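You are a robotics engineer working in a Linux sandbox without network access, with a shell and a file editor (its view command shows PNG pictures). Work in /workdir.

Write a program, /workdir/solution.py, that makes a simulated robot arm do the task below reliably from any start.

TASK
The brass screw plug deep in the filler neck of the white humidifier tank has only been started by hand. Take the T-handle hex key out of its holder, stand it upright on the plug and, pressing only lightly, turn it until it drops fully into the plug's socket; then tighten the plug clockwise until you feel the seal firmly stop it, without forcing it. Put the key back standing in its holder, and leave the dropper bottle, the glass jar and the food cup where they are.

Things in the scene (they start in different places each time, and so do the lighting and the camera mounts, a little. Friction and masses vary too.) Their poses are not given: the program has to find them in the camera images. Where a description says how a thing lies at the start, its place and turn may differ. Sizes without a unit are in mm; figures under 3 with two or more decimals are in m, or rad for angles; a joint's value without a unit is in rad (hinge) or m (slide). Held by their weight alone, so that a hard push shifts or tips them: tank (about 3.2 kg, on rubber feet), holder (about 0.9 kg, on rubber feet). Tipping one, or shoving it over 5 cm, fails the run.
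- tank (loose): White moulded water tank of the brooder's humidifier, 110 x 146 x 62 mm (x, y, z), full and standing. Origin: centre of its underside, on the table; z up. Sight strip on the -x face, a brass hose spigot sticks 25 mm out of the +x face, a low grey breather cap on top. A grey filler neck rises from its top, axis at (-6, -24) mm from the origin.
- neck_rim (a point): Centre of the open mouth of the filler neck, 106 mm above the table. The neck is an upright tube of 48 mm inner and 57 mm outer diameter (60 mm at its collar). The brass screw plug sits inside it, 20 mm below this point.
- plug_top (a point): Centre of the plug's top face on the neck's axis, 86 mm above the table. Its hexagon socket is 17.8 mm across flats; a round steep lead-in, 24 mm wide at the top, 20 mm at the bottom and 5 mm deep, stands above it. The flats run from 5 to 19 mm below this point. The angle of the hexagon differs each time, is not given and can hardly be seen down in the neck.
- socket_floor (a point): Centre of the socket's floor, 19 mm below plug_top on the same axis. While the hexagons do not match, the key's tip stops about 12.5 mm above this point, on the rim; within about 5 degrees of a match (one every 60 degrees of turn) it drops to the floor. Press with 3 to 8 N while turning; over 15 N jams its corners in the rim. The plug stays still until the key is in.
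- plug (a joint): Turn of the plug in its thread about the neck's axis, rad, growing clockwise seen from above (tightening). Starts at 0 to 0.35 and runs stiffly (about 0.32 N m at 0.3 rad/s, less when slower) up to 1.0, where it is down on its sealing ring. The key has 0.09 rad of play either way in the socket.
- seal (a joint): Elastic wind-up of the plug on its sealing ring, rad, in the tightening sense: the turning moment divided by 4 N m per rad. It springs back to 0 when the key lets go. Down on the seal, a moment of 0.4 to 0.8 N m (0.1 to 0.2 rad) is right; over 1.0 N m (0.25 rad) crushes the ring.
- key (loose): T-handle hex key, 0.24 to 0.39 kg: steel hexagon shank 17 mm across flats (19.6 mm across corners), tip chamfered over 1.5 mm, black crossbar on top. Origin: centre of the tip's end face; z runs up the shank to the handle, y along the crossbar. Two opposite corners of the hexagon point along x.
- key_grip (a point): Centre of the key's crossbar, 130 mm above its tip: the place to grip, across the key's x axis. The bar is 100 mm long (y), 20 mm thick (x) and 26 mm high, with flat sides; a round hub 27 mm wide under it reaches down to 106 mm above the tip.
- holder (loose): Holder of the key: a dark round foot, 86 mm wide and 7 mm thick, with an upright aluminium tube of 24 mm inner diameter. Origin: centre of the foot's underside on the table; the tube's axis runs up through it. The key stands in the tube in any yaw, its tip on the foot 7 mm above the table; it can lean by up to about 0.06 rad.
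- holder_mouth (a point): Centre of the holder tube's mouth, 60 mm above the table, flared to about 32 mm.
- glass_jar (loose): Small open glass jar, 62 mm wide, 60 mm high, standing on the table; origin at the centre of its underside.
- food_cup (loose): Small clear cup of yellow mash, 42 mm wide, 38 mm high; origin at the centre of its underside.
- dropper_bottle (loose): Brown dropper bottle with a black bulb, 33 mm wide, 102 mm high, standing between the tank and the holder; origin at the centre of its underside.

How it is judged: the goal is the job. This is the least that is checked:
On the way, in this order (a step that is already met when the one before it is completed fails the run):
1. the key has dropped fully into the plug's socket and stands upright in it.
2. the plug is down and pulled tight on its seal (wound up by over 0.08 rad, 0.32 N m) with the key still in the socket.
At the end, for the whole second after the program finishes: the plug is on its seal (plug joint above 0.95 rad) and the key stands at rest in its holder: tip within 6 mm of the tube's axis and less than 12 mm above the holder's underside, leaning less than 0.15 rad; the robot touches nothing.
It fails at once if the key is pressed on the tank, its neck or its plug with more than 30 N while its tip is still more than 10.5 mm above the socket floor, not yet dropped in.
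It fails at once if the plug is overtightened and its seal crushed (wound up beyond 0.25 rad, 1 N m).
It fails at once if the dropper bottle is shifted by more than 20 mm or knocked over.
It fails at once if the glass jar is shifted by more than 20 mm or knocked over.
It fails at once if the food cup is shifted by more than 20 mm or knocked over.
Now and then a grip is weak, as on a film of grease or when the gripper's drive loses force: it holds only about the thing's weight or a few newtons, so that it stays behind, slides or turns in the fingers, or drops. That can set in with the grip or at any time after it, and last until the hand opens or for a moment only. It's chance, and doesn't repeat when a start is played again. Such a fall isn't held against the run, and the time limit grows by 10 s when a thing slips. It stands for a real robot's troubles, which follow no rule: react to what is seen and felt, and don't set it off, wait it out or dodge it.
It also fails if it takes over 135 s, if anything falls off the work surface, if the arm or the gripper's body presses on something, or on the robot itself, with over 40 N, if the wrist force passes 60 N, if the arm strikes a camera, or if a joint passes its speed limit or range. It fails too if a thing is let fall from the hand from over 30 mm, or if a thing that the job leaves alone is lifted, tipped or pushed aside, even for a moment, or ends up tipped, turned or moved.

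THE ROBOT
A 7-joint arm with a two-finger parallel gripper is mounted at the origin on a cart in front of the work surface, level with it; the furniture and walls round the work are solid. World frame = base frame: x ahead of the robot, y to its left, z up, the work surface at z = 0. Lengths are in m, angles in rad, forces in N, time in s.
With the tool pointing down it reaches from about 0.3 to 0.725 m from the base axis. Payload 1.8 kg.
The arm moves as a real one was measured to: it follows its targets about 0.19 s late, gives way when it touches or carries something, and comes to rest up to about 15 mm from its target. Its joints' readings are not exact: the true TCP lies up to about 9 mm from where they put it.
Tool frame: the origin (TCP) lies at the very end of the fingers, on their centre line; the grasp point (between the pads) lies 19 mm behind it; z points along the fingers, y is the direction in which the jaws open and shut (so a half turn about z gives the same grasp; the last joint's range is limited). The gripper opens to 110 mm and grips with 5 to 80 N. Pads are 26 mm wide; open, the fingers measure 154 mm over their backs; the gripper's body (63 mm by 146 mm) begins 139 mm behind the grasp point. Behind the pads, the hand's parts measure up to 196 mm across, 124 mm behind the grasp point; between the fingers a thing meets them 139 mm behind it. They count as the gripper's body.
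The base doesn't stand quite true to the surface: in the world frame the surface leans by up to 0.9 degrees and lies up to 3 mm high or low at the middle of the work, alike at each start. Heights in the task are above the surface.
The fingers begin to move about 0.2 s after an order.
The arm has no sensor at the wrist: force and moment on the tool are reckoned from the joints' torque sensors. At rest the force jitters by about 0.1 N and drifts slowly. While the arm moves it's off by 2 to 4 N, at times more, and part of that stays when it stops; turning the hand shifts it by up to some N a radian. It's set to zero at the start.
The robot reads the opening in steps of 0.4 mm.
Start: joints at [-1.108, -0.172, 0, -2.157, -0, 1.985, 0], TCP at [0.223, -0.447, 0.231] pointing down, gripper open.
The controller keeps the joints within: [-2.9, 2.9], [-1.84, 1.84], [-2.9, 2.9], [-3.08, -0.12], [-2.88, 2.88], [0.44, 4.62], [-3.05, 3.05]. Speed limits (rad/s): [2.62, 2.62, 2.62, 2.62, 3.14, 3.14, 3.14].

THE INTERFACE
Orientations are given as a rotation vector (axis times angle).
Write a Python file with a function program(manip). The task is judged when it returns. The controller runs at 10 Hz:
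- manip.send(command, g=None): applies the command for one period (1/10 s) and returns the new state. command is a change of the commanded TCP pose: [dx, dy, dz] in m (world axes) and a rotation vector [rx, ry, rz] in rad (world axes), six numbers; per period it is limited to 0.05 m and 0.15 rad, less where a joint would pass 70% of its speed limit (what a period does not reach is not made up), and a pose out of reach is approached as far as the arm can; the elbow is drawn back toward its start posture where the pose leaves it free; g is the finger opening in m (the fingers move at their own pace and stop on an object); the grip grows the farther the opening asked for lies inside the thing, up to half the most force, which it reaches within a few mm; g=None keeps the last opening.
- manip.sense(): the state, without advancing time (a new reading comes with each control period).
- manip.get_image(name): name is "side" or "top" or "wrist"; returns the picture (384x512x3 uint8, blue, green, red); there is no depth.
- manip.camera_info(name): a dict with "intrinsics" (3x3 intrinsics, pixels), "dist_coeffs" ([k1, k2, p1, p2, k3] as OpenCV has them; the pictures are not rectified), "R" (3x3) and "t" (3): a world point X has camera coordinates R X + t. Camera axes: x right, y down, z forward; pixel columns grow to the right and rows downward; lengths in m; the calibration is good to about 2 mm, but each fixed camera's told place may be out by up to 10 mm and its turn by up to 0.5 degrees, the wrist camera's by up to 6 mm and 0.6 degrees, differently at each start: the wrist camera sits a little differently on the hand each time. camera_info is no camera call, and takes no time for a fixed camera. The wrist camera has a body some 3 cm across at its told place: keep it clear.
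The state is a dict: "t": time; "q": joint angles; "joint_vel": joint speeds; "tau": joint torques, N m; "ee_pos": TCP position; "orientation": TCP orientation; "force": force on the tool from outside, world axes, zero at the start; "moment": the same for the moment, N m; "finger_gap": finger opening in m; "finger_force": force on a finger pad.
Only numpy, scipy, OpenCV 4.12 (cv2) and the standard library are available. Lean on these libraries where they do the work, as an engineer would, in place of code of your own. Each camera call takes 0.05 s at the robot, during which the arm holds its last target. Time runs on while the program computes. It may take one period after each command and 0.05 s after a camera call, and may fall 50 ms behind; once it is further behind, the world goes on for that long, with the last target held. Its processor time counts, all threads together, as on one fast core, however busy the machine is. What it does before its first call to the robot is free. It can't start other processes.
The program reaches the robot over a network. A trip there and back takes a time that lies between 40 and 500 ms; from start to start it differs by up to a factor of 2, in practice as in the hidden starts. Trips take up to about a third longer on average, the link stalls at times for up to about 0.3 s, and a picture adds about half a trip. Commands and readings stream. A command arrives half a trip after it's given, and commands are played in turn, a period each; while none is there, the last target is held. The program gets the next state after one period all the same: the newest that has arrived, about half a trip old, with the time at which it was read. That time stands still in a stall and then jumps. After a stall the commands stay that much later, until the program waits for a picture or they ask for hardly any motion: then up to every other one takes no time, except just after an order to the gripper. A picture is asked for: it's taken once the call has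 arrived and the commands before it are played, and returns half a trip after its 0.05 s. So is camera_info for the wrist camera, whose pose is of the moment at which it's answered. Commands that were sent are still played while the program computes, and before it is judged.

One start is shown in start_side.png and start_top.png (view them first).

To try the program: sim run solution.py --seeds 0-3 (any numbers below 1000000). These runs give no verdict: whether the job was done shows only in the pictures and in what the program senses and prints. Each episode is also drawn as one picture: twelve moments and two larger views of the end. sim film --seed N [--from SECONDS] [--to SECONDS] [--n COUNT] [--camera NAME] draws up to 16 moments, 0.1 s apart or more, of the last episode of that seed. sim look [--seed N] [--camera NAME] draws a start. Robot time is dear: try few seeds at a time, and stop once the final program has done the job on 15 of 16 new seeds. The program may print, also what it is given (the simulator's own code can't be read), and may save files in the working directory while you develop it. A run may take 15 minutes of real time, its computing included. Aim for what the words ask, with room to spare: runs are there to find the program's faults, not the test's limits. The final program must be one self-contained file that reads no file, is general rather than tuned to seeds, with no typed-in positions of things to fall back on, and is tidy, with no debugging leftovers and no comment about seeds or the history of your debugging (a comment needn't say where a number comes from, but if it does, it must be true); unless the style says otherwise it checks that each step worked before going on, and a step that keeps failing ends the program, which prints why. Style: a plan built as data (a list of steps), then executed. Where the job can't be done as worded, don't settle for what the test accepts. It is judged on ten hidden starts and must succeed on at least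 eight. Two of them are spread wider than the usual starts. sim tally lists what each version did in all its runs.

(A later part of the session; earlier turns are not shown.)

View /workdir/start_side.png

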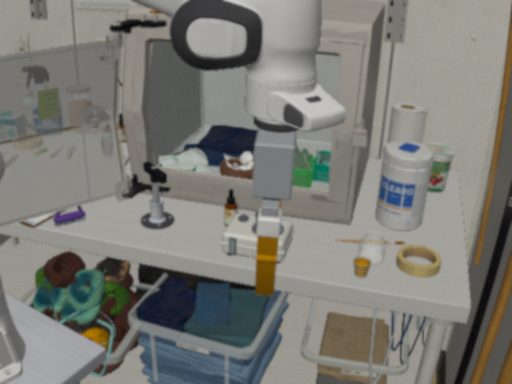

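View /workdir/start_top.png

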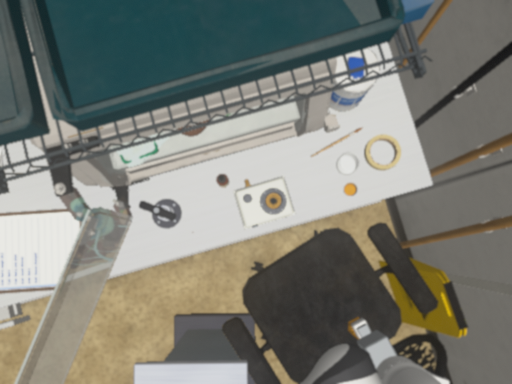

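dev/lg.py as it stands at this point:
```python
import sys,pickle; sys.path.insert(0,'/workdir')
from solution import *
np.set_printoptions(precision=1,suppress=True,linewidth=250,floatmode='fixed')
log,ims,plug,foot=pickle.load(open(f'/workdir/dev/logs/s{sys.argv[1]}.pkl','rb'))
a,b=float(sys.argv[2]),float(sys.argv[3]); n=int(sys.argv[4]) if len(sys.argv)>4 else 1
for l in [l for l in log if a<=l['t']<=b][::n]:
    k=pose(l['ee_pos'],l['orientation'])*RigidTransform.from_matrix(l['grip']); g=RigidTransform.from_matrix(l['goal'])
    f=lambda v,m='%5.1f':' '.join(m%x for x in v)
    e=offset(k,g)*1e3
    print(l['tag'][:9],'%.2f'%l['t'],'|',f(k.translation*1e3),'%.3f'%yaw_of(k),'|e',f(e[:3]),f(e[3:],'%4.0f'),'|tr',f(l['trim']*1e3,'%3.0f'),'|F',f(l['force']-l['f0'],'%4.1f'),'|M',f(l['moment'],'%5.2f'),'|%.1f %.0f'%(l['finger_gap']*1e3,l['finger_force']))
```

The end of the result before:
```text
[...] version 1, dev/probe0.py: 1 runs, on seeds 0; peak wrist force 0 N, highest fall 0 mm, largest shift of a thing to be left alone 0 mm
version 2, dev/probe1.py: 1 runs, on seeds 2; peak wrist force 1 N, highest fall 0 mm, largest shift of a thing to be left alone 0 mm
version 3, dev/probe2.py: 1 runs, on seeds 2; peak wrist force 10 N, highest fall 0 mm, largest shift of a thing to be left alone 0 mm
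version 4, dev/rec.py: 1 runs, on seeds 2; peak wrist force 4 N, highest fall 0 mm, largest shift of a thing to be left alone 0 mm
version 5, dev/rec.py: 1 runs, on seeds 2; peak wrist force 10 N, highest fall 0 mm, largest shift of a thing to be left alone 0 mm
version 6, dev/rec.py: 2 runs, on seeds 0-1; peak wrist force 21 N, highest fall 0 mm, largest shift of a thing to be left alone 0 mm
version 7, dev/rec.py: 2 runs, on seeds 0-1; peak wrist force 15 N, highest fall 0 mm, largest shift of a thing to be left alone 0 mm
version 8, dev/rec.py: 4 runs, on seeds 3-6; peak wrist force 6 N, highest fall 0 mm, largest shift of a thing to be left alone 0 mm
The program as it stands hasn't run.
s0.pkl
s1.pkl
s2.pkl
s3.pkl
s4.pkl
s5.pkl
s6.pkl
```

```bash
cd /workdir && sed -n 272,612p solution.py
```

```bash
cd /workdir && cat dev/last.txt | tail -90; python3 dev/lg.py 6 28 48 2
```

```text
    print("  held", np.round(1000 * (cap - KEY_LENGTH * UP), 1), round(lean, 3), share)
    return frame(lean if share > 0.8 else 0.0)


def socket_yaw(view, plug):
    """The likeliest yaw of the key for a match: the sixfold direction of the edges in the socket."""
    flat, cells = view.flat(plug - 0.012 * UP, 0.013, 0.0005)
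    slope_y, slope_x = np.gradient(flat[..., 2])
    inside = np.linalg.norm((cells - plug)[..., :2], axis=2) < 0.011
    slope = (slope_x + 1j * slope_y)[inside]
    return np.angle(np.sum(np.abs(slope) ** 2 * np.exp(6j * np.angle(slope)))) / 6


def fingertip_shift(view):
    """How far the open fingertips show from their true place, for a view in the tool frame."""
    points, tangents = [], []
    for side in (-1, 1):
        for x, back in zip(np.linspace(-0.008, 0.009, 12), np.linspace(0.005, 0.022, 12)):
            points += [(x, side * OPENING / 2, 0.0), (PAD_HALF_WIDTH, side * (OPENING / 2 + FINGER_TAPER * back), -back)]
            tangents += [(-side, 0.0, 0.0), (0.0, -FINGER_TAPER, side)]
    points, tangents = np.array(points), np.array(tangents)
    outward = np.cross(UP, tangents)
    outward *= 0.0015 / np.linalg.norm(outward, axis=1, keepdims=True)
    shifts = np.array([(x, y, 0.0) for x in np.arange(-10, 11) for y in np.arange(-10, 11)]) * 0.001

    def blue(places):
        pixels = view.project(places + shifts[:, None]).reshape(len(shifts), -1, 2).astype(np.float32)
        return np.log(cv2.remap(view.image, pixels, None, cv2.INTER_LINEAR)[..., 0] + 15)

    rough = shifts[(blue(points + outward) - blue(points - outward)).mean(1).argmax()]
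    shift, share = view.fit(lambda x: (points + rough + x, tangents), BLUE, (0.005, 0.005, 0.005))
    return rough + shift, share


# ---------------------------------------------------------------- moving

class Arm:
    """Moves the key's frame, trimming out the soft arm's sag and joint friction."""

    LAG = 7                                     # periods until a command shows in the readings
    STIFFNESS = 550.0                           # N/m, up and down
    WRIST_STIFFNESS = 25.0                      # N m/rad, about the fingers
    TRIM_GAIN = 0.3
    TRIM_LIMIT = np.array([0.025] * 3 + [0.06] * 3)
    # The axes to trim: none, only the tilt, or all but the height.
    NONE, TILT, GUIDED = np.array([[0, 0, 0, 0, 0, 0], [0, 0, 0, 1, 1, 0], [1, 1, 0, 1, 1, 1]], bool)
    # Friction draws a sinking key inward and tilts it; a share of that applies to the other ways.
    SINK_SHIFT, SINK_TILT = 0.008, 0.02
    SINKING, ACROSS, RISING = 1.0, 0.3, -0.2

    def __init__(self, manip):
        self.manip, self.state = manip, manip.sense()
        self.grip = nominal_grip(0.0)
        self.sent, self.goal = self.tool, self.key
        self.trim = np.zeros(6)
        self.aims = deque([self.goal] * self.LAG, self.LAG)
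        self.states = deque([self.state] * 5, 5)
        self.rest_force = np.zeros(3)
        self.watch = None                       # a check to run after every period

    @property
    def tool(self):
        return pose(self.state["ee_pos"], self.state["orientation"])

    @property
    def key(self):
        return self.tool * self.grip

    @property
    def push(self):
        """The force with which the key presses down."""
        return self.recent("force", 2)[2] - self.rest_force[2]

    @property
    def fresh(self):
        """False while the link stalls."""
        return self.states[-1]["t"] > self.states[-2]["t"]

    def recent(self, name, count=5):
        return np.mean([state[name] for state in list(self.states)[-count:]], axis=0)

    def twist(self):
        """The sensed moment about the upright through the key's tip; it comes about the flange."""
        lever = self.tool.apply(-FLANGE_TO_TIPS * UP) - self.key.translation
        return (self.recent("moment", 3) + np.cross(lever, self.recent("force", 3)))[2]

    def turn_and_feel(self, clockwise, speed=0.35):
        """Turn, stop, and return the clockwise moment in the wrist's spring, its friction included.

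        The sensed moment drifts as the hand turns, by as much as is to be measured; this does not.
        """
        self.move(moved(self.goal, np.r_[0, 0, 0, -clockwise * UP]), turn_speed=speed)
        self.wait(self.LAG)
        for _ in range(15):
            if self.fresh and max(abs(state["joint_vel"][6]) for state in list(self.states)[-2:]) < 0.008:
                break
            self.tick()
        fingers = self.tool.rotation.apply(UP)
        return self.WRIST_STIFFNESS * offset(self.sent, self.tool)[3:] @ fingers / -fingers[2]

    def still(self):
        first, _, last = list(self.states)[-3:]
        return last["t"] - first["t"] > 0.15 and np.linalg.norm(last["ee_pos"] - first["ee_pos"]) < 0.0004

    def set_grip(self, grip):
        """Say where the key sits in the hand; the hand stays where it is."""
        change = self.grip.inv() * grip
        aim = moved(self.goal, self.trim) * change
        self.grip, self.goal = grip, self.goal * change
        self.trim = offset(aim, self.goal)
        self.aims = deque([old * change for old in self.aims], self.LAG)

    def set_load(self, weight):
        self.trim[2] = weight / self.STIFFNESS

    def preset(self, way):
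        """Start the trim from what friction does on the way down, across or up."""
        outward = self.goal.translation * [1, 1, 0] / np.linalg.norm(self.goal.translation[:2])
        lead = way * np.r_[self.SINK_SHIFT * outward, self.SINK_TILT * np.cross(outward, UP)]
        self.trim = np.where(self.GUIDED, lead, self.trim)

    def zero_force(self):
        self.rest_force = self.recent("force")

    def tick(self, trim=NONE, opening=None):
        """Send the goal for one period, correcting the chosen axes."""
        wanted = np.clip(offset(self.aims[0], self.key), -self.TRIM_LIMIT, self.TRIM_LIMIT)
        self.trim += self.TRIM_GAIN * self.fresh * trim * (wanted - self.trim)
        self.aims.append(moved(self.goal, self.trim))
        target = self.aims[-1] * self.grip.inv()
        self.state = self.manip.send(offset(target, self.sent), opening)
        self.sent = target
        self.states.append(self.state)
        if self.watch:
            self.watch()

    def wait(self, periods, opening=None):
        for _ in range(periods):
            self.tick(opening=opening)

    def come_to_rest(self):
        self.wait(self.LAG - 2)
        for _ in range(15):
            if self.still():
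                return
            self.tick()

    def move(self, goal, speed=0.25, turn_speed=1.1):
        start, way = self.goal, offset(goal, self.goal)
        time = max(np.linalg.norm(way[:3]) / speed, np.linalg.norm(way[3:]) / turn_speed) * np.pi / 2
        for phase in np.linspace(0, np.pi, int(time / PERIOD) + 3)[1:]:
            self.goal = moved(start, way * (1 - np.cos(phase)) / 2)
            self.tick()

    def shift(self, rise):
        self.goal = raised(self.goal, rise)

    def turn(self, clockwise):
        self.goal = moved(self.goal, np.r_[0, 0, 0, -clockwise * UP])

    def rise_to(self, height, speed=0.1):
        self.preset(self.RISING)
        self.move(raised(self.goal, max(height - self.goal.translation[2], 0.0)), speed)

    def lower(self, goal, within, run_in):
        """Sink onto a goal, never rising, as only then is the friction steady. Returns the miss."""
        self.zero_force()
        self.preset(self.SINKING)
        self.move(raised(goal, run_in), speed=0.08)
        self.wait(3)
        for _ in range(60):
            error = offset(self.key, goal)
            miss, height = np.linalg.norm(error[:2]), error[2]
            if height < 0.0015 and miss < within:
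                break
            if self.push > 8.0:
                raise StepFailed("something is in the way")
            under_way = self.aims[1].translation[2] - self.aims[-1].translation[2]
            self.shift(-self.fresh * np.clip(0.3 * (height - under_way), 0.0, 0.0012))
            self.tick(self.GUIDED)
        print("  lowered", np.round(error * 1000, 1), _)
        return max(miss, height)

    def press(self, force, trim=NONE, gain=1.0):
        """One period of sinking or rising toward pressing the key down with this force."""
        rate = gain * (self.push - force) / self.STIFFNESS
        self.shift(PERIOD * self.fresh * np.clip(rate, -0.03, 0.03))
        self.tick(trim)

    def press_home(self, force, trim=NONE):
        """Press until the key bears on something."""
        for period in range(60):
            self.press(force, trim)
            if period > 3 and self.push > force - 1.2 and self.still():
                return

    def close_fingers(self):
        self.wait(self.LAG + 2, opening=0.0)
        return self.state["finger_gap"]

    def open_fingers(self):
        """Slowly at first: the pads' spring would knock a standing key over."""
        for opening in np.r_[np.arange(0.015, 0.0225, 0.0007), 0.0225, 0.0225, 0.024, 0.027]:
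            self.tick(opening=opening)
        self.wait(3, opening=OPENING)


# ---------------------------------------------------------------- the job

class Job:
    """What is known of the scene, and the steps that work on it."""

    def __init__(self, manip):
        self.manip, self.arm = manip, Arm(manip)
        self.lens, camera = self.camera("wrist")
        self.mount = self.arm.tool.inv() * camera
        self.plug = self.foot = None            # centres of the plug's top and of the holder's foot
        self.bar_yaw = None                     # the key's yaw in the holder
        self.match_yaw = None                   # a yaw at which it fits the socket
        self.tilt = self.yaw_range = None       # the hand's lean; the yaws with room over the neck
        self.holding = self.slipped = False
        self.misses = 0                         # times that the tip has missed the socket
        self.turned = 0.0                       # how far the plug has been turned, at most
        self.sealed = False

    # ---- looking and planning

    def camera(self, name):
        info = self.manip.camera_info(name)
        lens = np.array(info["intrinsics"], float), np.array(info["dist_coeffs"], float)
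        return lens, RigidTransform.from_components(info["t"], Rotation.from_matrix(info["R"])).inv()

    def look(self):
        image = self.manip.get_image("wrist")
        self.arm.state = self.manip.sense()
        return View(image, self.lens, self.arm.tool * self.mount)

    def look_from(self, frame, speed=0.25):
        """Take the open hand there, put the camera's mount right by the fingertips, and look."""
        arm = self.arm
        if arm.goal.translation[2] < frame.translation[2]:
            arm.rise_to(frame.translation[2])
        arm.preset(arm.ACROSS)
        arm.move(frame, speed)
        arm.come_to_rest()
        view = self.look()
        shift, share = fingertip_shift(view.seen_from(arm.tool))
        print("  fingers", shift, share)
        if share > 0.7:
            self.mount = pose(-shift) * self.mount
        return View(view.image, self.lens, arm.tool * self.mount)

    def roomier_end(self, tip, bar_yaw, tilt, preferred):
        """Of the two ways to hold a standing key: the yaw with room for the hand, and that room."""
        ends = wrap(bar_yaw, np.pi) + np.pi * np.arange(-1, 2)
        room = np.minimum(clearance(tip, ends, tilt), clearance(tip + 0.06 * UP, ends, tilt))
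        best = np.argmax(np.minimum(room, CLEARANCE) - 0.001 * np.abs(ends - preferred))
        return ends[best], room[best]

    def choose_posture(self):
        """Lean the hand only as far as the furniture demands, at the holder and over the neck."""
        yaws = np.arange(-3.1, 1.6, 0.05)
        options = []
        for tilt in (0.0, 0.15, 0.3, 0.45):
            bar_yaw, at_holder = self.roomier_end(self.foot, self.bar_yaw, tilt, -np.pi / 2)
            at_neck = clearance(self.plug - FLOOR_DEPTH * UP, yaws, tilt)
            sweeps = np.lib.stride_tricks.sliding_window_view(at_neck, round(FULL_TURN / 0.05) + 2).min(1)
            room, first = min(sweeps.max(), CLEARANCE), sweeps.argmax()
            blocked = np.r_[-1, np.flatnonzero(at_neck < room), len(yaws)]
            free = yaws[blocked[blocked < first].max() + 1], yaws[blocked[blocked > first].min() - 1]
            options.append((min(room, at_holder) - 0.01 * tilt, tilt, bar_yaw, free))
        _, self.tilt, self.bar_yaw, self.yaw_range = max(options)
        print("  posture", np.round([o[0] for o in options], 3), self.tilt, self.bar_yaw, np.array(self.yaw_range))

    def start_yaw(self):
        """Where to begin the turn: just before a match, with as much of the full turn free as can be."""
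        low, high = self.yaw_range
        starts = self.match_yaw + SEARCH_LEAD + HEX_PITCH * np.arange(-8, 8)
        starts = starts[starts <= high]
        roomy = starts[starts - FULL_TURN >= low]
        return min(roomy, key=lambda yaw: abs(yaw - FULL_TURN / 2 - self.bar_yaw)) if len(roomy) else starts.max()

    def carry_height(self):
        return max(self.plug[2] - PLUG_TOP, self.foot[2] - FOOT_TOP) + CARRY_HEIGHT

    def depth(self):
        return self.plug[2] - self.arm.key.translation[2]

    def is_near(self, place):
        return np.linalg.norm((self.arm.key.translation - place)[:2]) < 0.03

    # ---- holding the key

    def watch_grip(self):
        state = self.arm.state
        if state["finger_gap"] < GRIP_GAP - 0.006:
            self.holding, self.arm.watch = False, None
            raise StepFailed("the key has left the fingers")
        if state["finger_gap"] > GRIP_GAP + 0.004 or state["finger_force"] < 15.0:
            self.slipped = True

    def check_grip(self):
        """Look at the held key, and allow for it if it has moved in the fingers."""
        key = find_held_key(self.look().seen_from(self.arm.key))
        if key is None:
            self.slipped = True
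            return
        cap_shift = key.apply(KEY_LENGTH * UP) - KEY_LENGTH * UP
        if np.abs(cap_shift).max() > 0.0035 or key.rotation.magnitude() > 0.05:
            print("The key has slipped in the fingers.")
            self.slipped = True
        else:
            key = pose(key.translation / 2, key.rotation.as_rotvec() / 2)
        self.arm.set_grip(self.arm.grip * key)

    def grip(self, tip, cap, yaw):
        arm = self.arm
        key = standing(tip, cap, yaw)
        arm.move(raised(key, 0.038), speed=0.1)
        if arm.lower(key, 0.002, run_in=0.016) > 0.004:
            raise StepFailed("the hand does not reach the key's crossbar")
        gap = arm.close_fingers()
        print("  gap", gap, arm.state["finger_force"])
        if abs(gap - GRIP_GAP) > 0.0015:
            raise StepFailed(f"the fingers closed to {gap * 1000:.0f} mm, not on the crossbar")
        # The jaws centre the key across its bar; along it, it stays where it stood.
        held = arm.key.inv() * key
        arm.set_grip(arm.grip * pose(held.translation * [1, 0, 1], held.rotation.as_rotvec() * [0, 1, 0]))
        arm.set_load(KEY_WEIGHT)
        self.holding, self.slipped, arm.watch = True, False, self.watch_grip

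    def release(self):
        arm = self.arm
        self.holding, arm.watch = False, None
        arm.open_fingers()
        arm.goal = raised(arm.goal, arm.key.translation[2] - arm.goal.translation[2])
        arm.set_load(0.0)
        arm.rise_to(arm.goal.translation[2] + 0.035)
        arm.set_grip(nominal_grip(self.tilt))

    def carry_over(self, place, yaw):
```

```text
      fingers [-0. -0. -0.] 1.0
      foot [ 0.5323 -0.0046  0.0074] 0.8833333333333333
      key [ -2.1   2.2 145.4] 1.2217304763960306 1.2933499 1.0
    The plug is tight and the key is back in its holder.
    LOG 178588
seed 6: ran (109.43 s, 0.43 s of it while the program computed)
  peaks (forces smoothed over 0.04 s; joint_speed as a share of its limit): {'wrist_N': 4.28, 'joint_speed': 0.33}
  printed:
      0.0 s  find the tank and the holder
      survey [ 0.562 -0.133  0.086] [ 0.616 -0.256  0.007] 0.9162978572970231 0.35514832 0.52165544 0.5940961
      posture [0.012 0.01  0.009 0.008] 0.0 -2.2252947962927703 [-3.05  1.55]
      0.8 s  measure the plug
      fingers [-0.0007  0.0016 -0.0051] 0.9583333333333334
      plug [ 0.5677 -0.1382  0.0858] 1.0
      4.8 s  grip the key
      fingers [ 0.0001 -0.     -0.0004] 0.9583333333333334
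      foot [ 0.6215 -0.2631  0.006 ] 0.8666666666666667
      key [ -1.3   1.7 146.4] 0.8726646259971648 1.1466967 1.0
      lowered [-0.3 -0.6  1.5 -1.6  0.6  1.4] 19
      gap 0.01773 41.22354617989913
     12.0 s  lift the key out of its holder
      held [-0.6 -0.1  0.8] -0.0 0.36363636363636365
     15.0 s  stand the key on the plug
      held [-0.3 -0.   0.6] 0.001 0.9090909090909091
      lowered [-0.2 -1.   0.  -2.5  1.4  0.2] 25
      landing [-0.0004 -0.0003 -0.0065 -0.0009 -0.0035  0.0001]
     23.7 s  turn the key until it drops in
      drop at -0.009128557766660439
      held [-0.3 -0.  -0. ] -0.014 1.0
      floor [-0.0005  0.0003 -0.0186 -0.0028 -0.0001 -0.    ]
     28.8 s  tighten the plug
      slack 0.3190193493682359 0.10103869636534446 30.225
      turned 0.800 moment 0.207 sensed 0.091
      turned 0.922 moment 0.355 sensed 0.263
      turned 0.983 moment 0.416 sensed 0.258
      turned 1.018 moment 0.442 sensed 0.226
    Tightened to 0.44 N m; the sensed moment fell by 0.09 N m on easing off.
    Could not tighten the plug: the seal does not spring back. 40.4
      held [-0.  -0.1  0.2] -0.011 1.0
     44.6 s  stand the key on the plug
      held [ 0.  -0.   0.3] -0.008 1.0
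      lowered [-0.3  0.2  1.4 -2.6  0.2  0.7] 19
      landing [ 0.0007 -0.0017 -0.0064 -0.0033 -0.002   0.0019]
     52.5 s  turn the key until it drops in
      drop at 0.301318653600951
      held [ 0.2 -0.   0.5] 0.013 0.9090909090909091
      floor [-0.0003 -0.0017 -0.0109  0.0036  0.003  -0.    ]
      held [ 0.1 -0.   0.2] 0.008 0.9090909090909091
      floor [-0.0004 -0.0013 -0.0179  0.0074  0.0068 -0.    ]
     56.7 s  tighten the plug
      slack 0.3446435021792882 -0.2990897582007528 58.1917
      turned 0.208 moment 0.099 sensed -0.135
      turned 0.375 moment 0.219 sensed 0.013
      turned 0.492 moment 0.387 sensed 0.170
      turned 0.540 moment 0.455 sensed 0.245
    Tightened to 0.45 N m; the sensed moment fell by 0.25 N m on easing off.
    Could not tighten the plug: the seal does not spring back. 66.1
      held [-0.1 -0.  -0.2] 0.005 0.8181818181818182
     70.5 s  stand the key on the plug
      held [-0.1 -0.  -0.2] 0.005 0.9090909090909091
      lowered [ 0.8  0.4  1.2  3.3  2.9 -3.9] 12
      landing [ 0.0002 -0.0006 -0.006  -0.0022 -0.0026  0.0005]
     76.7 s  turn the key until it drops in
      drop at 0.0664249668318816
      held [-0.  -0.  -0.1] 0.003 0.9090909090909091
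      floor [-0.0012 -0.0007 -0.0182 -0.0008  0.0001 -0.    ]
     80.9 s  tighten the plug
      slack 0.2880294771444946 -0.1945558364903188 82.3
      turned 0.208 moment 0.206 sensed 0.208
      turned 0.331 moment 0.370 sensed 0.361
      turned 0.385 moment 0.423 sensed 0.447
      turned 0.417 moment 0.451 sensed 0.466
    Tightened to 0.45 N m; the sensed moment fell by 0.48 N m on easing off.
     89.8 s  draw the key out of the socket
      held [ 0. -0. -0.] 0.001 0.9090909090909091
     93.4 s  stand the key in its holder
      held [ 0.  -0.1 -0.2] -0.004 1.0
      lowered [-0.4 -0.3  0.9 -0.3  3.   2.4] 15
      in holder [ 0.0003  0.0002  0.001   0.0004 -0.0005 -0.0004]
    106.3 s  check the key
      fingers [ 0.     -0.     -0.0001] 0.9791666666666666
      foot [ 0.6212 -0.2632  0.0063] 0.8666666666666667
      key [  1.    2.8 145. ] 0.8290313946973066 1.1377481 1.0
    The plug is tight and the key is back in its holder.
    LOG 216055
seed 3 drawn, picture: /workdir/pics/film_13_3.png
seed 4 drawn, picture: /workdir/pics/film_13_4.png
seed 5 drawn, picture: /workdir/pics/film_13_5.png
seed 6 drawn, picture: /workdir/pics/film_13_6.png
4 run
turn the  28.00 | 566.7 -137.1  67.4 -1.199 |e  -1.0   1.1   6.7    4    3   20 |tr   7   5   6   6 -18   8 |F  0.3 -0.8  2.3 |M -0.44  0.26  0.08 |17.7 41
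turn the  28.20 | 566.8 -137.1  67.3 -1.199 |e  -0.9   1.1   7.6    4    3   20 |tr   7   5   6   6 -18   8 |F -0.1 -0.8  3.6 |M -0.43  0.41  0.10 |17.7 41
tighten t 28.93 | 567.3 -137.9  67.2 -1.200 |e  -0.7   1.0   7.8    3    2  -20 |tr   7   5   6   6 -18   8 |F -0.5 -0.9  5.1 |M -0.40  0.56  0.10 |17.7 41
tighten t 29.10 | 567.2 -137.9  67.2 -1.200 |e  -0.8   1.1   7.8    4    2  -20 |tr   7   5   6   6 -18   8 |F -0.3 -0.9  4.9 |M -0.40  0.57  0.11 |17.7 41
tighten t 29.32 | 567.3 -137.7  67.2 -1.191 |e  -0.7   1.3   7.8    4    2   14 |tr   7   5   6   6 -18   8 |F -0.6 -1.0  5.1 |M -0.54  0.61  0.11 |17.7 41
tighten t 29.52 | 567.4 -137.7  67.2 -1.187 |e  -0.6   1.3   7.8    4    2   43 |tr   7   5   6   6 -18   8 |F -0.7 -1.1  5.2 |M -0.52  0.62  0.09 |17.7 41
tighten t 29.73 | 567.4 -137.9  67.2 -1.190 |e  -0.6   1.1   7.8    3    2   39 |tr   7   5   6   6 -18   8 |F -0.5 -1.0  5.2 |M -0.41  0.55  0.15 |17.7 41
tighten t 29.91 | 567.4 -137.9  67.2 -1.204 |e  -0.6   1.1   7.8    3    2   26 |tr   7   5   6   6 -18   8 |F -0.9 -0.7  5.8 |M -0.36  0.69  0.14 |17.7 41
tighten t 30.12 | 567.4 -137.9  67.2 -1.208 |e  -0.6   1.0   7.8    3    2   21 |tr   7   5   6   6 -18   8 |F -0.9 -0.4  6.0 |M -0.34  0.75  0.11 |17.7 41
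tighten t 30.32 | 567.4 -137.9  67.2 -1.209 |e  -0.6   1.0   7.8    3    2   22 |tr   7   5   6   6 -18   8 |F -0.9 -0.8  5.8 |M -0.36  0.74  0.12 |17.7 41
tighten t 30.52 | 567.4 -137.9  67.2 -1.209 |e  -0.6   1.0   7.8    3    2   33 |tr   7   5   6   6 -18   8 |F -1.2 -0.8  6.0 |M -0.35  0.75  0.12 |17.7 41
tighten t 30.72 | 567.4 -137.9  67.2 -1.211 |e  -0.6   1.1   7.8    3    2   54 |tr   7   5   6   6 -18   8 |F -0.9 -0.9  5.7 |M -0.34  0.75  0.11 |17.7 41
tighten t 30.84 | 567.4 -137.9  67.2 -1.216 |e  -0.6   1.0   7.8    4    2   83 |tr   7   5   6   6 -18   8 |F -0.6 -0.6  5.7 |M -0.35  0.73  0.10 |17.7 41
tighten t 31.12 | 567.4 -138.0  67.2 -1.241 |e  -0.7   0.9   7.8    4    2   99 |tr   7   5   6   6 -18   8 |F -1.4 -0.3  5.9 |M -0.26  0.80  0.10 |17.7 41
tighten t 31.32 | 567.4 -138.0  67.2 -1.271 |e  -0.6   1.0   7.8    4    2  120 |tr   7   5   6   6 -18   8 |F -1.1 -0.5  6.0 |M -0.27  0.79  0.20 |17.7 41
tighten t 31.52 | 567.4 -138.0  67.2 -1.310 |e  -0.6   1.0   7.8    3    2  140 |tr   7   5   6   6 -18   8 |F -1.8 -0.9  5.7 |M -0.34  0.75  0.33 |17.7 41
tighten t 31.72 | 567.4 -137.9  67.2 -1.354 |e  -0.6   1.0   7.8    3    2  158 |tr   7   5   6   6 -18   8 |F -1.1 -0.9  4.5 |M -0.43  0.51  0.40 |17.7 41
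tighten t 31.93 | 567.4 -137.9  67.2 -1.410 |e  -0.6   1.1   7.8    3    2  169 |tr   7   5   6   6 -18   8 |F -1.5 -0.7  4.3 |M -0.45  0.49  0.48 |17.7 41
tighten t 32.12 | 567.4 -137.9  67.2 -1.470 |e  -0.6   1.1   7.8    3    2  176 |tr   7   5   6   6 -18   8 |F -1.2 -0.8  5.1 |M -0.37  0.53  0.50 |17.7 41
tighten t 32.32 | 567.5 -137.9  67.3 -1.532 |e  -0.5   1.1   7.8    3    1  182 |tr   7   5   6   6 -18   8 |F -0.5 -1.5  5.0 |M -0.44  0.43  0.55 |17.7 41
tighten t 32.50 | 567.5 -137.9  67.3 -1.593 |e  -0.5   1.1   7.9    2    1  186 |tr   7   5   6   6 -18   8 |F  0.1 -0.9  5.3 |M -0.31  0.38  0.44 |17.7 41
tighten t 32.71 | 567.6 -137.9  67.3 -1.662 |e  -0.4   1.1   7.8    2    1  177 |tr   7   5   6   6 -18   8 |F  0.2 -1.6  4.8 |M -0.41  0.26  0.49 |17.7 41
tighten t 32.92 | 567.6 -137.9  67.3 -1.733 |e  -0.4   1.0   7.9    2    1  161 |tr   7   5   6   6 -18   8 |F  1.2 -0.6  4.4 |M -0.36  0.06  0.30 |17.7 41
tighten t 33.12 | 567.6 -138.0  67.2 -1.792 |e  -0.4   1.0   7.8    2    1  149 |tr   7   5   6   6 -18   8 |F  1.4 -1.4  4.1 |M -0.51 -0.06  0.33 |17.7 41
tighten t 33.33 | 567.6 -138.0  67.3 -1.850 |e  -0.4   0.9   7.9    2    1  129 |tr   7   5   6   6 -18   8 |F  1.0 -1.9  4.0 |M -0.54 -0.01  0.38 |17.7 41
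tighten t 33.52 | 567.6 -138.0  67.3 -1.898 |e  -0.4   0.9   7.9    2    1  109 |tr   7   5   6   6 -18   8 |F  1.9 -2.5  4.9 |M -0.53 -0.08  0.30 |17.7 41
tighten t 33.72 | 567.6 -138.1  67.3 -1.937 |e  -0.4   0.9   7.9    2    1   87 |tr   7   5   6   6 -18   8 |F  1.0 -2.3  5.4 |M -0.41  0.07  0.39 |17.7 41
tighten t 33.92 | 567.6 -138.0  67.2 -1.968 |e  -0.4   0.9   7.8    2    1   62 |tr   7   5   6   6 -18   8 |F  1.4 -2.6  5.7 |M -0.40  0.07  0.34 |17.7 41
tighten t 34.10 | 567.6 -138.1  67.3 -1.987 |e  -0.4   0.8   7.9    1    1   43 |tr   7   5   6   6 -18   8 |F  2.0 -2.8  5.8 |M -0.42 -0.04  0.23 |17.7 41
tighten t 34.31 | 567.6 -138.0  67.3 -1.997 |e  -0.4   0.9   7.9    1    1   32 |tr   7   5   6   6 -18   8 |F  2.4 -2.6  5.4 |M -0.46 -0.13  0.12 |17.7 41
tighten t 34.52 | 567.6 -138.1  67.3 -2.000 |e  -0.4   0.8   7.9    1    1   30 |tr   7   5   6   6 -18   8 |F  2.7 -2.6  5.4 |M -0.44 -0.12  0.08 |17.7 41
tighten t 34.73 | 567.6 -138.1  67.3 -2.001 |e  -0.4   0.9   7.9    1    1   35 |tr   7   5   6   6 -18   8 |F  2.4 -2.4  5.3 |M -0.43 -0.12  0.09 |17.7 41
tighten t 34.92 | 567.6 -138.1  67.3 -2.001 |e  -0.4   0.9   7.9    1    1   76 |tr   7   5   6   6 -18   8 |F  2.4 -2.6  5.2 |M -0.45 -0.11  0.11 |17.7 41
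tighten t 35.12 | 567.6 -138.1  67.3 -2.009 |e  -0.4   0.9   7.9    2    1  120 |tr   7   5   6   6 -18   8 |F  2.2 -2.4  5.3 |M -0.46 -0.10  0.15 |17.7 41
tighten t 35.33 | 567.6 -138.1  67.3 -2.042 |e  -0.4   0.9   7.9    1    1  110 |tr   7   5   6   6 -18   8 |F  1.8 -2.1  4.7 |M -0.52 -0.10  0.22 |17.7 41
tighten t 35.52 | 567.6 -138.1  67.3 -2.085 |e  -0.4   0.8   7.9    1    1   67 |tr   7   5   6   6 -18   8 |F  1.8 -1.7  3.9 |M -0.59 -0.17  0.21 |17.7 41
tighten t 35.73 | 567.6 -138.1  67.3 -2.111 |e  -0.4   0.9   7.9    1    1   41 |tr   7   5   6   6 -18   8 |F  2.2 -2.4  4.1 |M -0.65 -0.24  0.25 |17.7 41
tighten t 35.92 | 567.6 -138.1  67.3 -2.116 |e  -0.4   0.9   7.9    1    1   36 |tr   7   5   6   6 -18   8 |F  2.3 -2.3  3.9 |M -0.63 -0.23  0.25 |17.7 41
tighten t 36.12 | 567.6 -138.1  67.3 -2.117 |e  -0.4   0.9   7.9    1    1   35 |tr   7   5   6   6 -18   8 |F  2.2 -2.1  4.0 |M -0.62 -0.23  0.27 |17.7 41
tighten t 36.33 | 567.6 -138.1  67.3 -2.117 |e  -0.4   0.9   7.9    1    1   65 |tr   7   5   6   6 -18   8 |F  2.1 -2.3  3.8 |M -0.62 -0.22  0.27 |17.7 41
tighten t 36.52 | 567.6 -138.0  67.3 -2.119 |e  -0.4   0.9   7.9    1    1   94 |tr   7   5   6   6 -18   8 |F  1.9 -2.1  3.7 |M -0.62 -0.23  0.27 |17.7 41
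tighten t 36.73 | 567.6 -138.1  67.3 -2.143 |e  -0.4   0.9   7.9    1    1   70 |tr   7   5   6   6 -18   8 |F  3.0 -2.4  3.6 |M -0.66 -0.38  0.13 |17.7 41
tighten t 36.92 | 567.6 -138.1  67.3 -2.168 |e  -0.4   0.9   7.9    1    1   44 |tr   7   5   6   6 -18   8 |F  2.2 -2.4  3.6 |M -0.69 -0.30  0.26 |17.7 41
tighten t 37.12 | 567.6 -138.1  67.3 -2.174 |e  -0.4   0.9   7.9    1    1   39 |tr   7   5   6   6 -18   8 |F  2.4 -2.7  3.4 |M -0.74 -0.32  0.26 |17.7 41
tighten t 37.31 | 567.6 -138.1  67.3 -2.175 |e  -0.4   0.9   7.9    1    1   38 |tr   7   5   6   6 -18   8 |F  2.4 -2.5  3.3 |M -0.77 -0.33  0.25 |17.7 41
tighten t 37.52 | 567.6 -138.1  67.3 -2.175 |e  -0.4   0.9   7.9    1    1   64 |tr   7   5   6   6 -18   8 |F  2.5 -2.6  3.2 |M -0.78 -0.32  0.27 |17.7 41
tighten t 37.73 | 567.6 -138.1  67.3 -2.177 |e  -0.4   0.8   7.9    1    1   70 |tr   7   5   6   6 -18   8 |F  2.4 -2.7  3.1 |M -0.81 -0.33  0.30 |17.7 41
tighten t 37.92 | 567.6 -138.1  67.3 -2.196 |e  -0.4   0.9   7.9    1    1   52 |tr   7   5   6   6 -18   8 |F  2.6 -2.8  3.2 |M -0.81 -0.34  0.27 |17.7 41
tighten t 38.12 | 567.6 -138.1  67.3 -2.207 |e  -0.4   0.9   7.9    1    1   41 |tr   7   5   6   6 -18   8 |F  2.9 -3.1  3.4 |M -0.81 -0.39  0.22 |17.7 41
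tighten t 38.33 | 567.6 -138.1  67.3 -2.209 |e  -0.4   0.9   7.9    1    1   39 |tr   7   5   6   6 -18   8 |F  2.9 -3.0  3.2 |M -0.85 -0.39  0.22 |17.7 41
tighten t 38.52 | 567.6 -138.1  67.3 -2.209 |e  -0.4   0.9   7.9    1    1   32 |tr   7   5   6   6 -18   8 |F  2.8 -3.1  3.3 |M -0.82 -0.38  0.25 |17.7 41
tighten t 38.73 | 567.6 -138.1  67.3 -2.209 |e  -0.4   0.9   7.9    1    1  -20 |tr   7   5   6   6 -18   8 |F  2.9 -3.1  3.3 |M -0.84 -0.37  0.24 |17.7 41
tighten t 38.92 | 567.6 -138.1  67.3 -2.209 |e  -0.4   0.9   7.9    1    1 -109 |tr   7   5   6   6 -18   8 |F  3.0 -3.2  3.3 |M -0.83 -0.37  0.23 |17.7 41
tighten t 39.12 | 567.6 -138.1  67.3 -2.180 |e  -0.4   0.9   7.9    1    1 -183 |tr   7   5   6   6 -18   8 |F  2.1 -2.5  3.5 |M -0.73 -0.26  0.22 |17.7 41
tighten t 39.33 | 567.6 -138.1  67.3 -2.108 |e  -0.4   0.9   7.9    1    1 -201 |tr   7   5   6   6 -18   8 |F  1.4 -2.7  3.6 |M -0.70 -0.13  0.18 |17.7 41
tighten t 39.51 | 567.6 -137.9  67.3 -2.024 |e  -0.4   1.0   7.9    1    1 -168 |tr   7   5   6   6 -18   8 |F  0.6 -2.8  4.2 |M -0.69  0.10  0.28 |17.7 41
tighten t 39.73 | 567.7 -137.8  67.3 -1.929 |e  -0.3   1.1   7.9    1    1  -80 |tr   7   5   6   6 -18   8 |F  0.2 -3.0  4.2 |M -0.76  0.24  0.33 |17.7 41
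tighten t 39.92 | 567.7 -137.8  67.3 -1.876 |e  -0.3   1.1   7.9    2    1  -27 |tr   7   5   6   6 -18   8 |F  1.0 -2.5  4.1 |M -0.73  0.11  0.14 |17.7 41
tighten t 40.12 | 567.7 -137.8  67.3 -1.858 |e  -0.3   1.2   7.9    2    1   -9 |tr   7   5   6   6 -18   8 |F  1.2 -2.5  4.2 |M -0.70  0.09  0.12 |17.7 41
tighten t 40.31 | 567.7 -137.8  67.3 -1.855 |e  -0.3   1.2   7.9    2    1   -6 |tr   7   5   6   6 -18   8 |F  0.9 -2.4  4.4 |M -0.65  0.13  0.14 |17.7 41
recover 40.52 | 567.7 -137.7  67.3 -1.855 |e  -0.3   1.2  -1.0    2    1   -6 |tr  -2   0   6   1   4   0 |F -0.1  0.3  3.1 |M -0.65  0.14  0.14 |17.7 41
recover 40.73 | 567.7 -137.7  67.2 -1.855 |e  -0.3   1.2  -3.0    2    1   -5 |tr  -2   0   6   1   4   0 |F -0.1  0.0  3.2 |M -0.65  0.14  0.14 |17.7 41
recover 40.92 | 567.8 -137.8  67.4 -1.855 |e  -0.2   1.1  -4.9    1    1   -6 |tr  -2   0   6   1   4   0 |F -0.3  0.4  1.4 |M -0.61  0.17  0.16 |17.7 41
recover 41.10 | 567.8 -137.8  67.4 -1.855 |e  -0.2   1.1  -6.9    2    1   -6 |tr  -2   0   6   1   4   0 |F -0.1  0.3  0.4 |M -0.63  0.08  0.16 |17.7 41
recover 41.31 | 567.7 -137.8  67.5 -1.855 |e  -0.3   1.2  -8.8    2    1   -6 |tr  -2   0   6   1   4   0 |F  0.2  0.1 -0.7 |M -0.68 -0.08  0.16 |17.7 41
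recover 41.52 | 567.5 -137.8  67.6 -1.855 |e  -0.5   1.2 -10.7    2    2   -6 |tr  -2   0   6   1   4   0 |F  0.6  0.0 -2.1 |M -0.72 -0.21  0.19 |17.7 41
recover 41.73 | 567.6 -137.8  68.4 -1.855 |e  -0.5   1.2 -11.8    2    2   -6 |tr  -2   0   6   1   4   0 |F  0.6  0.2 -2.4 |M -0.76 -0.25  0.15 |17.7 41
recover 41.92 | 567.6 -137.8  70.1 -1.855 |e  -0.4   1.2 -12.2    2    3   -6 |tr  -2   0   6   1   4   0 |F  0.5  0.5 -2.7 |M -0.78 -0.23  0.13 |17.7 41
recover 42.12 | 567.6 -137.8  71.7 -1.855 |e  -0.4   1.2 -10.6    2    4   -6 |tr  -2   0   6   1   4   0 |F  0.2  0.6 -2.8 |M -0.79 -0.19  0.13 |17.7 41
recover 42.72 | 567.4 -138.5  73.9 -1.855 |e  -0.4   1.2 -13.5    2    5   -6 |tr  -2   0   6   1   4   0 |F  0.3  0.4 -3.2 |M -0.84 -0.21  0.13 |17.7 41
recover 42.92 | 567.4 -138.5  74.0 -1.855 |e  -0.4   1.2 -18.4    3    5   -6 |tr  -2   0   6   1   4   0 |F  0.4  0.3 -3.0 |M -0.82 -0.23  0.13 |17.7 41
recover 43.12 | 567.5 -138.5  77.0 -1.855 |e  -0.3   1.2 -20.4    3    6   -6 |tr  -2   0   6   1   4   0 |F  0.6  0.3 -2.7 |M -0.81 -0.20  0.08 |17.7 41
recover 43.32 | 567.5 -138.5  81.3 -1.855 |e  -0.3   1.2 -21.1    3    8   -6 |tr  -2   0   6   1   4   0 |F  1.1  1.3 -2.2 |M -0.22 -0.28  0.03 |17.7 41
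recover 43.52 | 567.5 -138.5  86.4 -1.854 |e  -0.3   1.2 -24.1    4    9   -6 |tr  -2   0   6   1   4   0 |F  1.6  0.9 -2.3 |M -0.33 -0.31 -0.03 |17.7 41
recover 43.59 | 567.5 -138.5  88.4 -1.855 |e  -0.3   1.2 -35.2    4    9   -6 |tr  -2   0   6   1   4   0 |F  1.4  1.3 -2.8 |M -0.39 -0.34  0.00 |17.7 41
recover 43.92 | 567.4 -138.5  98.0 -1.854 |e  -0.4   1.2 -27.8    4   10   -6 |tr  -2   0   6   1   4   0 |F  1.0  1.8 -2.4 |M -0.33 -0.28 -0.02 |17.7 41
recover 44.12 | 567.3 -138.4 104.9 -1.855 |e  -0.5   1.3 -21.0    4   10   -6 |tr  -2   0   6   1   4   0 |F  0.9  1.4 -3.7 |M -0.48 -0.33  0.04 |17.7 41
recover 44.33 | 567.8 -138.6 114.7 -1.854 |e  -0.0   1.1 -11.1    4    9   -6 |tr  -2   0   6   1   4   0 |F  0.4  1.7 -3.2 |M -0.45 -0.33  0.04 |17.7 41
recover 44.52 | 568.1 -138.6 117.7 -1.854 |e   0.3   1.1  -8.1    3    8   -6 |tr  -2   0   6   1   4   0 |F  0.8  1.5 -3.7 |M -0.46 -0.35  0.03 |17.7 41
stand the 44.72 | 567.7 -138.5 117.6 -1.854 |e  -0.1   1.2  -8.2    3    8  -14 |tr   2  -1   6  -1  -6   0 |F  1.0  1.7 -3.4 |M -0.41 -0.33  0.02 |17.7 41
stand the 44.91 | 567.6 -138.5 117.6 -1.854 |e  -0.1   1.1  -8.2    3    8  -78 |tr   2  -1   6  -1  -6   0 |F  1.0  1.6 -3.1 |M -0.43 -0.33  0.02 |17.7 41
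stand the 45.12 | 567.7 -138.5 117.7 -1.851 |e  -0.1   1.0  -8.2    1    8 -196 |tr   2  -1   6  -1  -6   0 |F  1.0  1.4 -3.0 |M -0.39 -0.32  0.01 |17.7 41
stand the 45.33 | 567.7 -138.5 117.6 -1.802 |e  -0.1   0.8  -8.2   -1    8 -315 |tr   2  -1   6  -1  -6   0 |F  1.4  1.6 -2.8 |M -0.33 -0.35 -0.06 |17.7 41
stand the 45.52 | 567.8 -138.5 117.7 -1.695 |e   0.0   0.5  -8.2   -3    7 -406 |tr   2  -1   6  -1  -6   0 |F  0.6  2.0 -2.3 |M -0.21 -0.18  0.05 |17.7 41
stand the 45.73 | 567.9 -138.5 117.6 -1.540 |e   0.1   0.3  -8.2   -5    6 -459 |tr   2  -1   6  -1  -6   0 |F  0.8  2.7 -2.0 |M -0.06 -0.17 -0.06 |17.7 41
stand the 45.92 | 568.0 -138.5 117.7 -1.352 |e   0.3   0.0  -8.2   -6    4 -468 |tr   2  -1   6  -1  -6   0 |F  0.2  2.8 -3.3 |M -0.12 -0.24 -0.01 |17.7 41
stand the 46.12 | 568.2 -138.6 117.6 -1.149 |e   0.4  -0.2  -8.2   -6    3 -432 |tr   2  -1   6  -1  -6   0 |F -1.1  2.6 -2.0 |M -0.07  0.10  0.10 |17.7 41
stand the 46.32 | 568.5 -138.6 117.8 -0.958 |e   0.8  -0.3  -8.0   -6    1 -364 |tr   2  -1   6  -1  -6   0 |F -1.4  2.8 -3.0 |M -0.04  0.04  0.02 |17.7 41
stand the 46.50 | 568.9 -138.6 118.1 -0.796 |e   1.2  -0.4  -7.7   -5   -1 -266 |tr   2  -1   6  -1  -6   0 |F -1.7  3.5 -2.9 |M  0.04  0.15 -0.11 |17.7 41
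stand the 46.73 | 569.4 -138.3 118.5 -0.643 |e   1.7  -0.2  -7.4   -3   -2 -121 |tr   2  -1   6  -1  -6   0 |F -2.5  3.0 -2.8 |M  0.02  0.21 -0.13 |17.7 41
stand the 47.36 | 570.2 -138.5 118.8 -0.535 |e   2.0  -0.1  -5.6   -3   -3  -13 |tr   8  -2   6  -5 -19   0 |F -0.6 -1.0 -0.7 |M -0.05  0.13 -0.04 |17.7 41
stand the 47.56 | 570.2 -138.5 118.8 -0.534 |e   2.2  -0.2   4.4   -4   -5  -12 |tr   8  -2   6  -5 -19   0 |F -0.4 -0.9 -0.8 |M -0.07  0.14 -0.03 |17.7 41
stand the 47.76 | 570.2 -138.5 118.8 -0.534 |e   2.4  -0.3  14.5   -4   -7  -12 |tr   8  -2   6  -5 -19   0 |F -0.4 -1.0 -0.8 |M -0.08  0.14 -0.02 |17.7 41
stand the 47.95 | 568.2 -138.0 115.8 -0.534 |e   0.4   0.2  13.0   -3   -2  -12 |tr   8  -2   6  -5 -19   0 |F -0.2 -1.2  1.2 |M -0.21  0.37  0.05 |17.7 41
```

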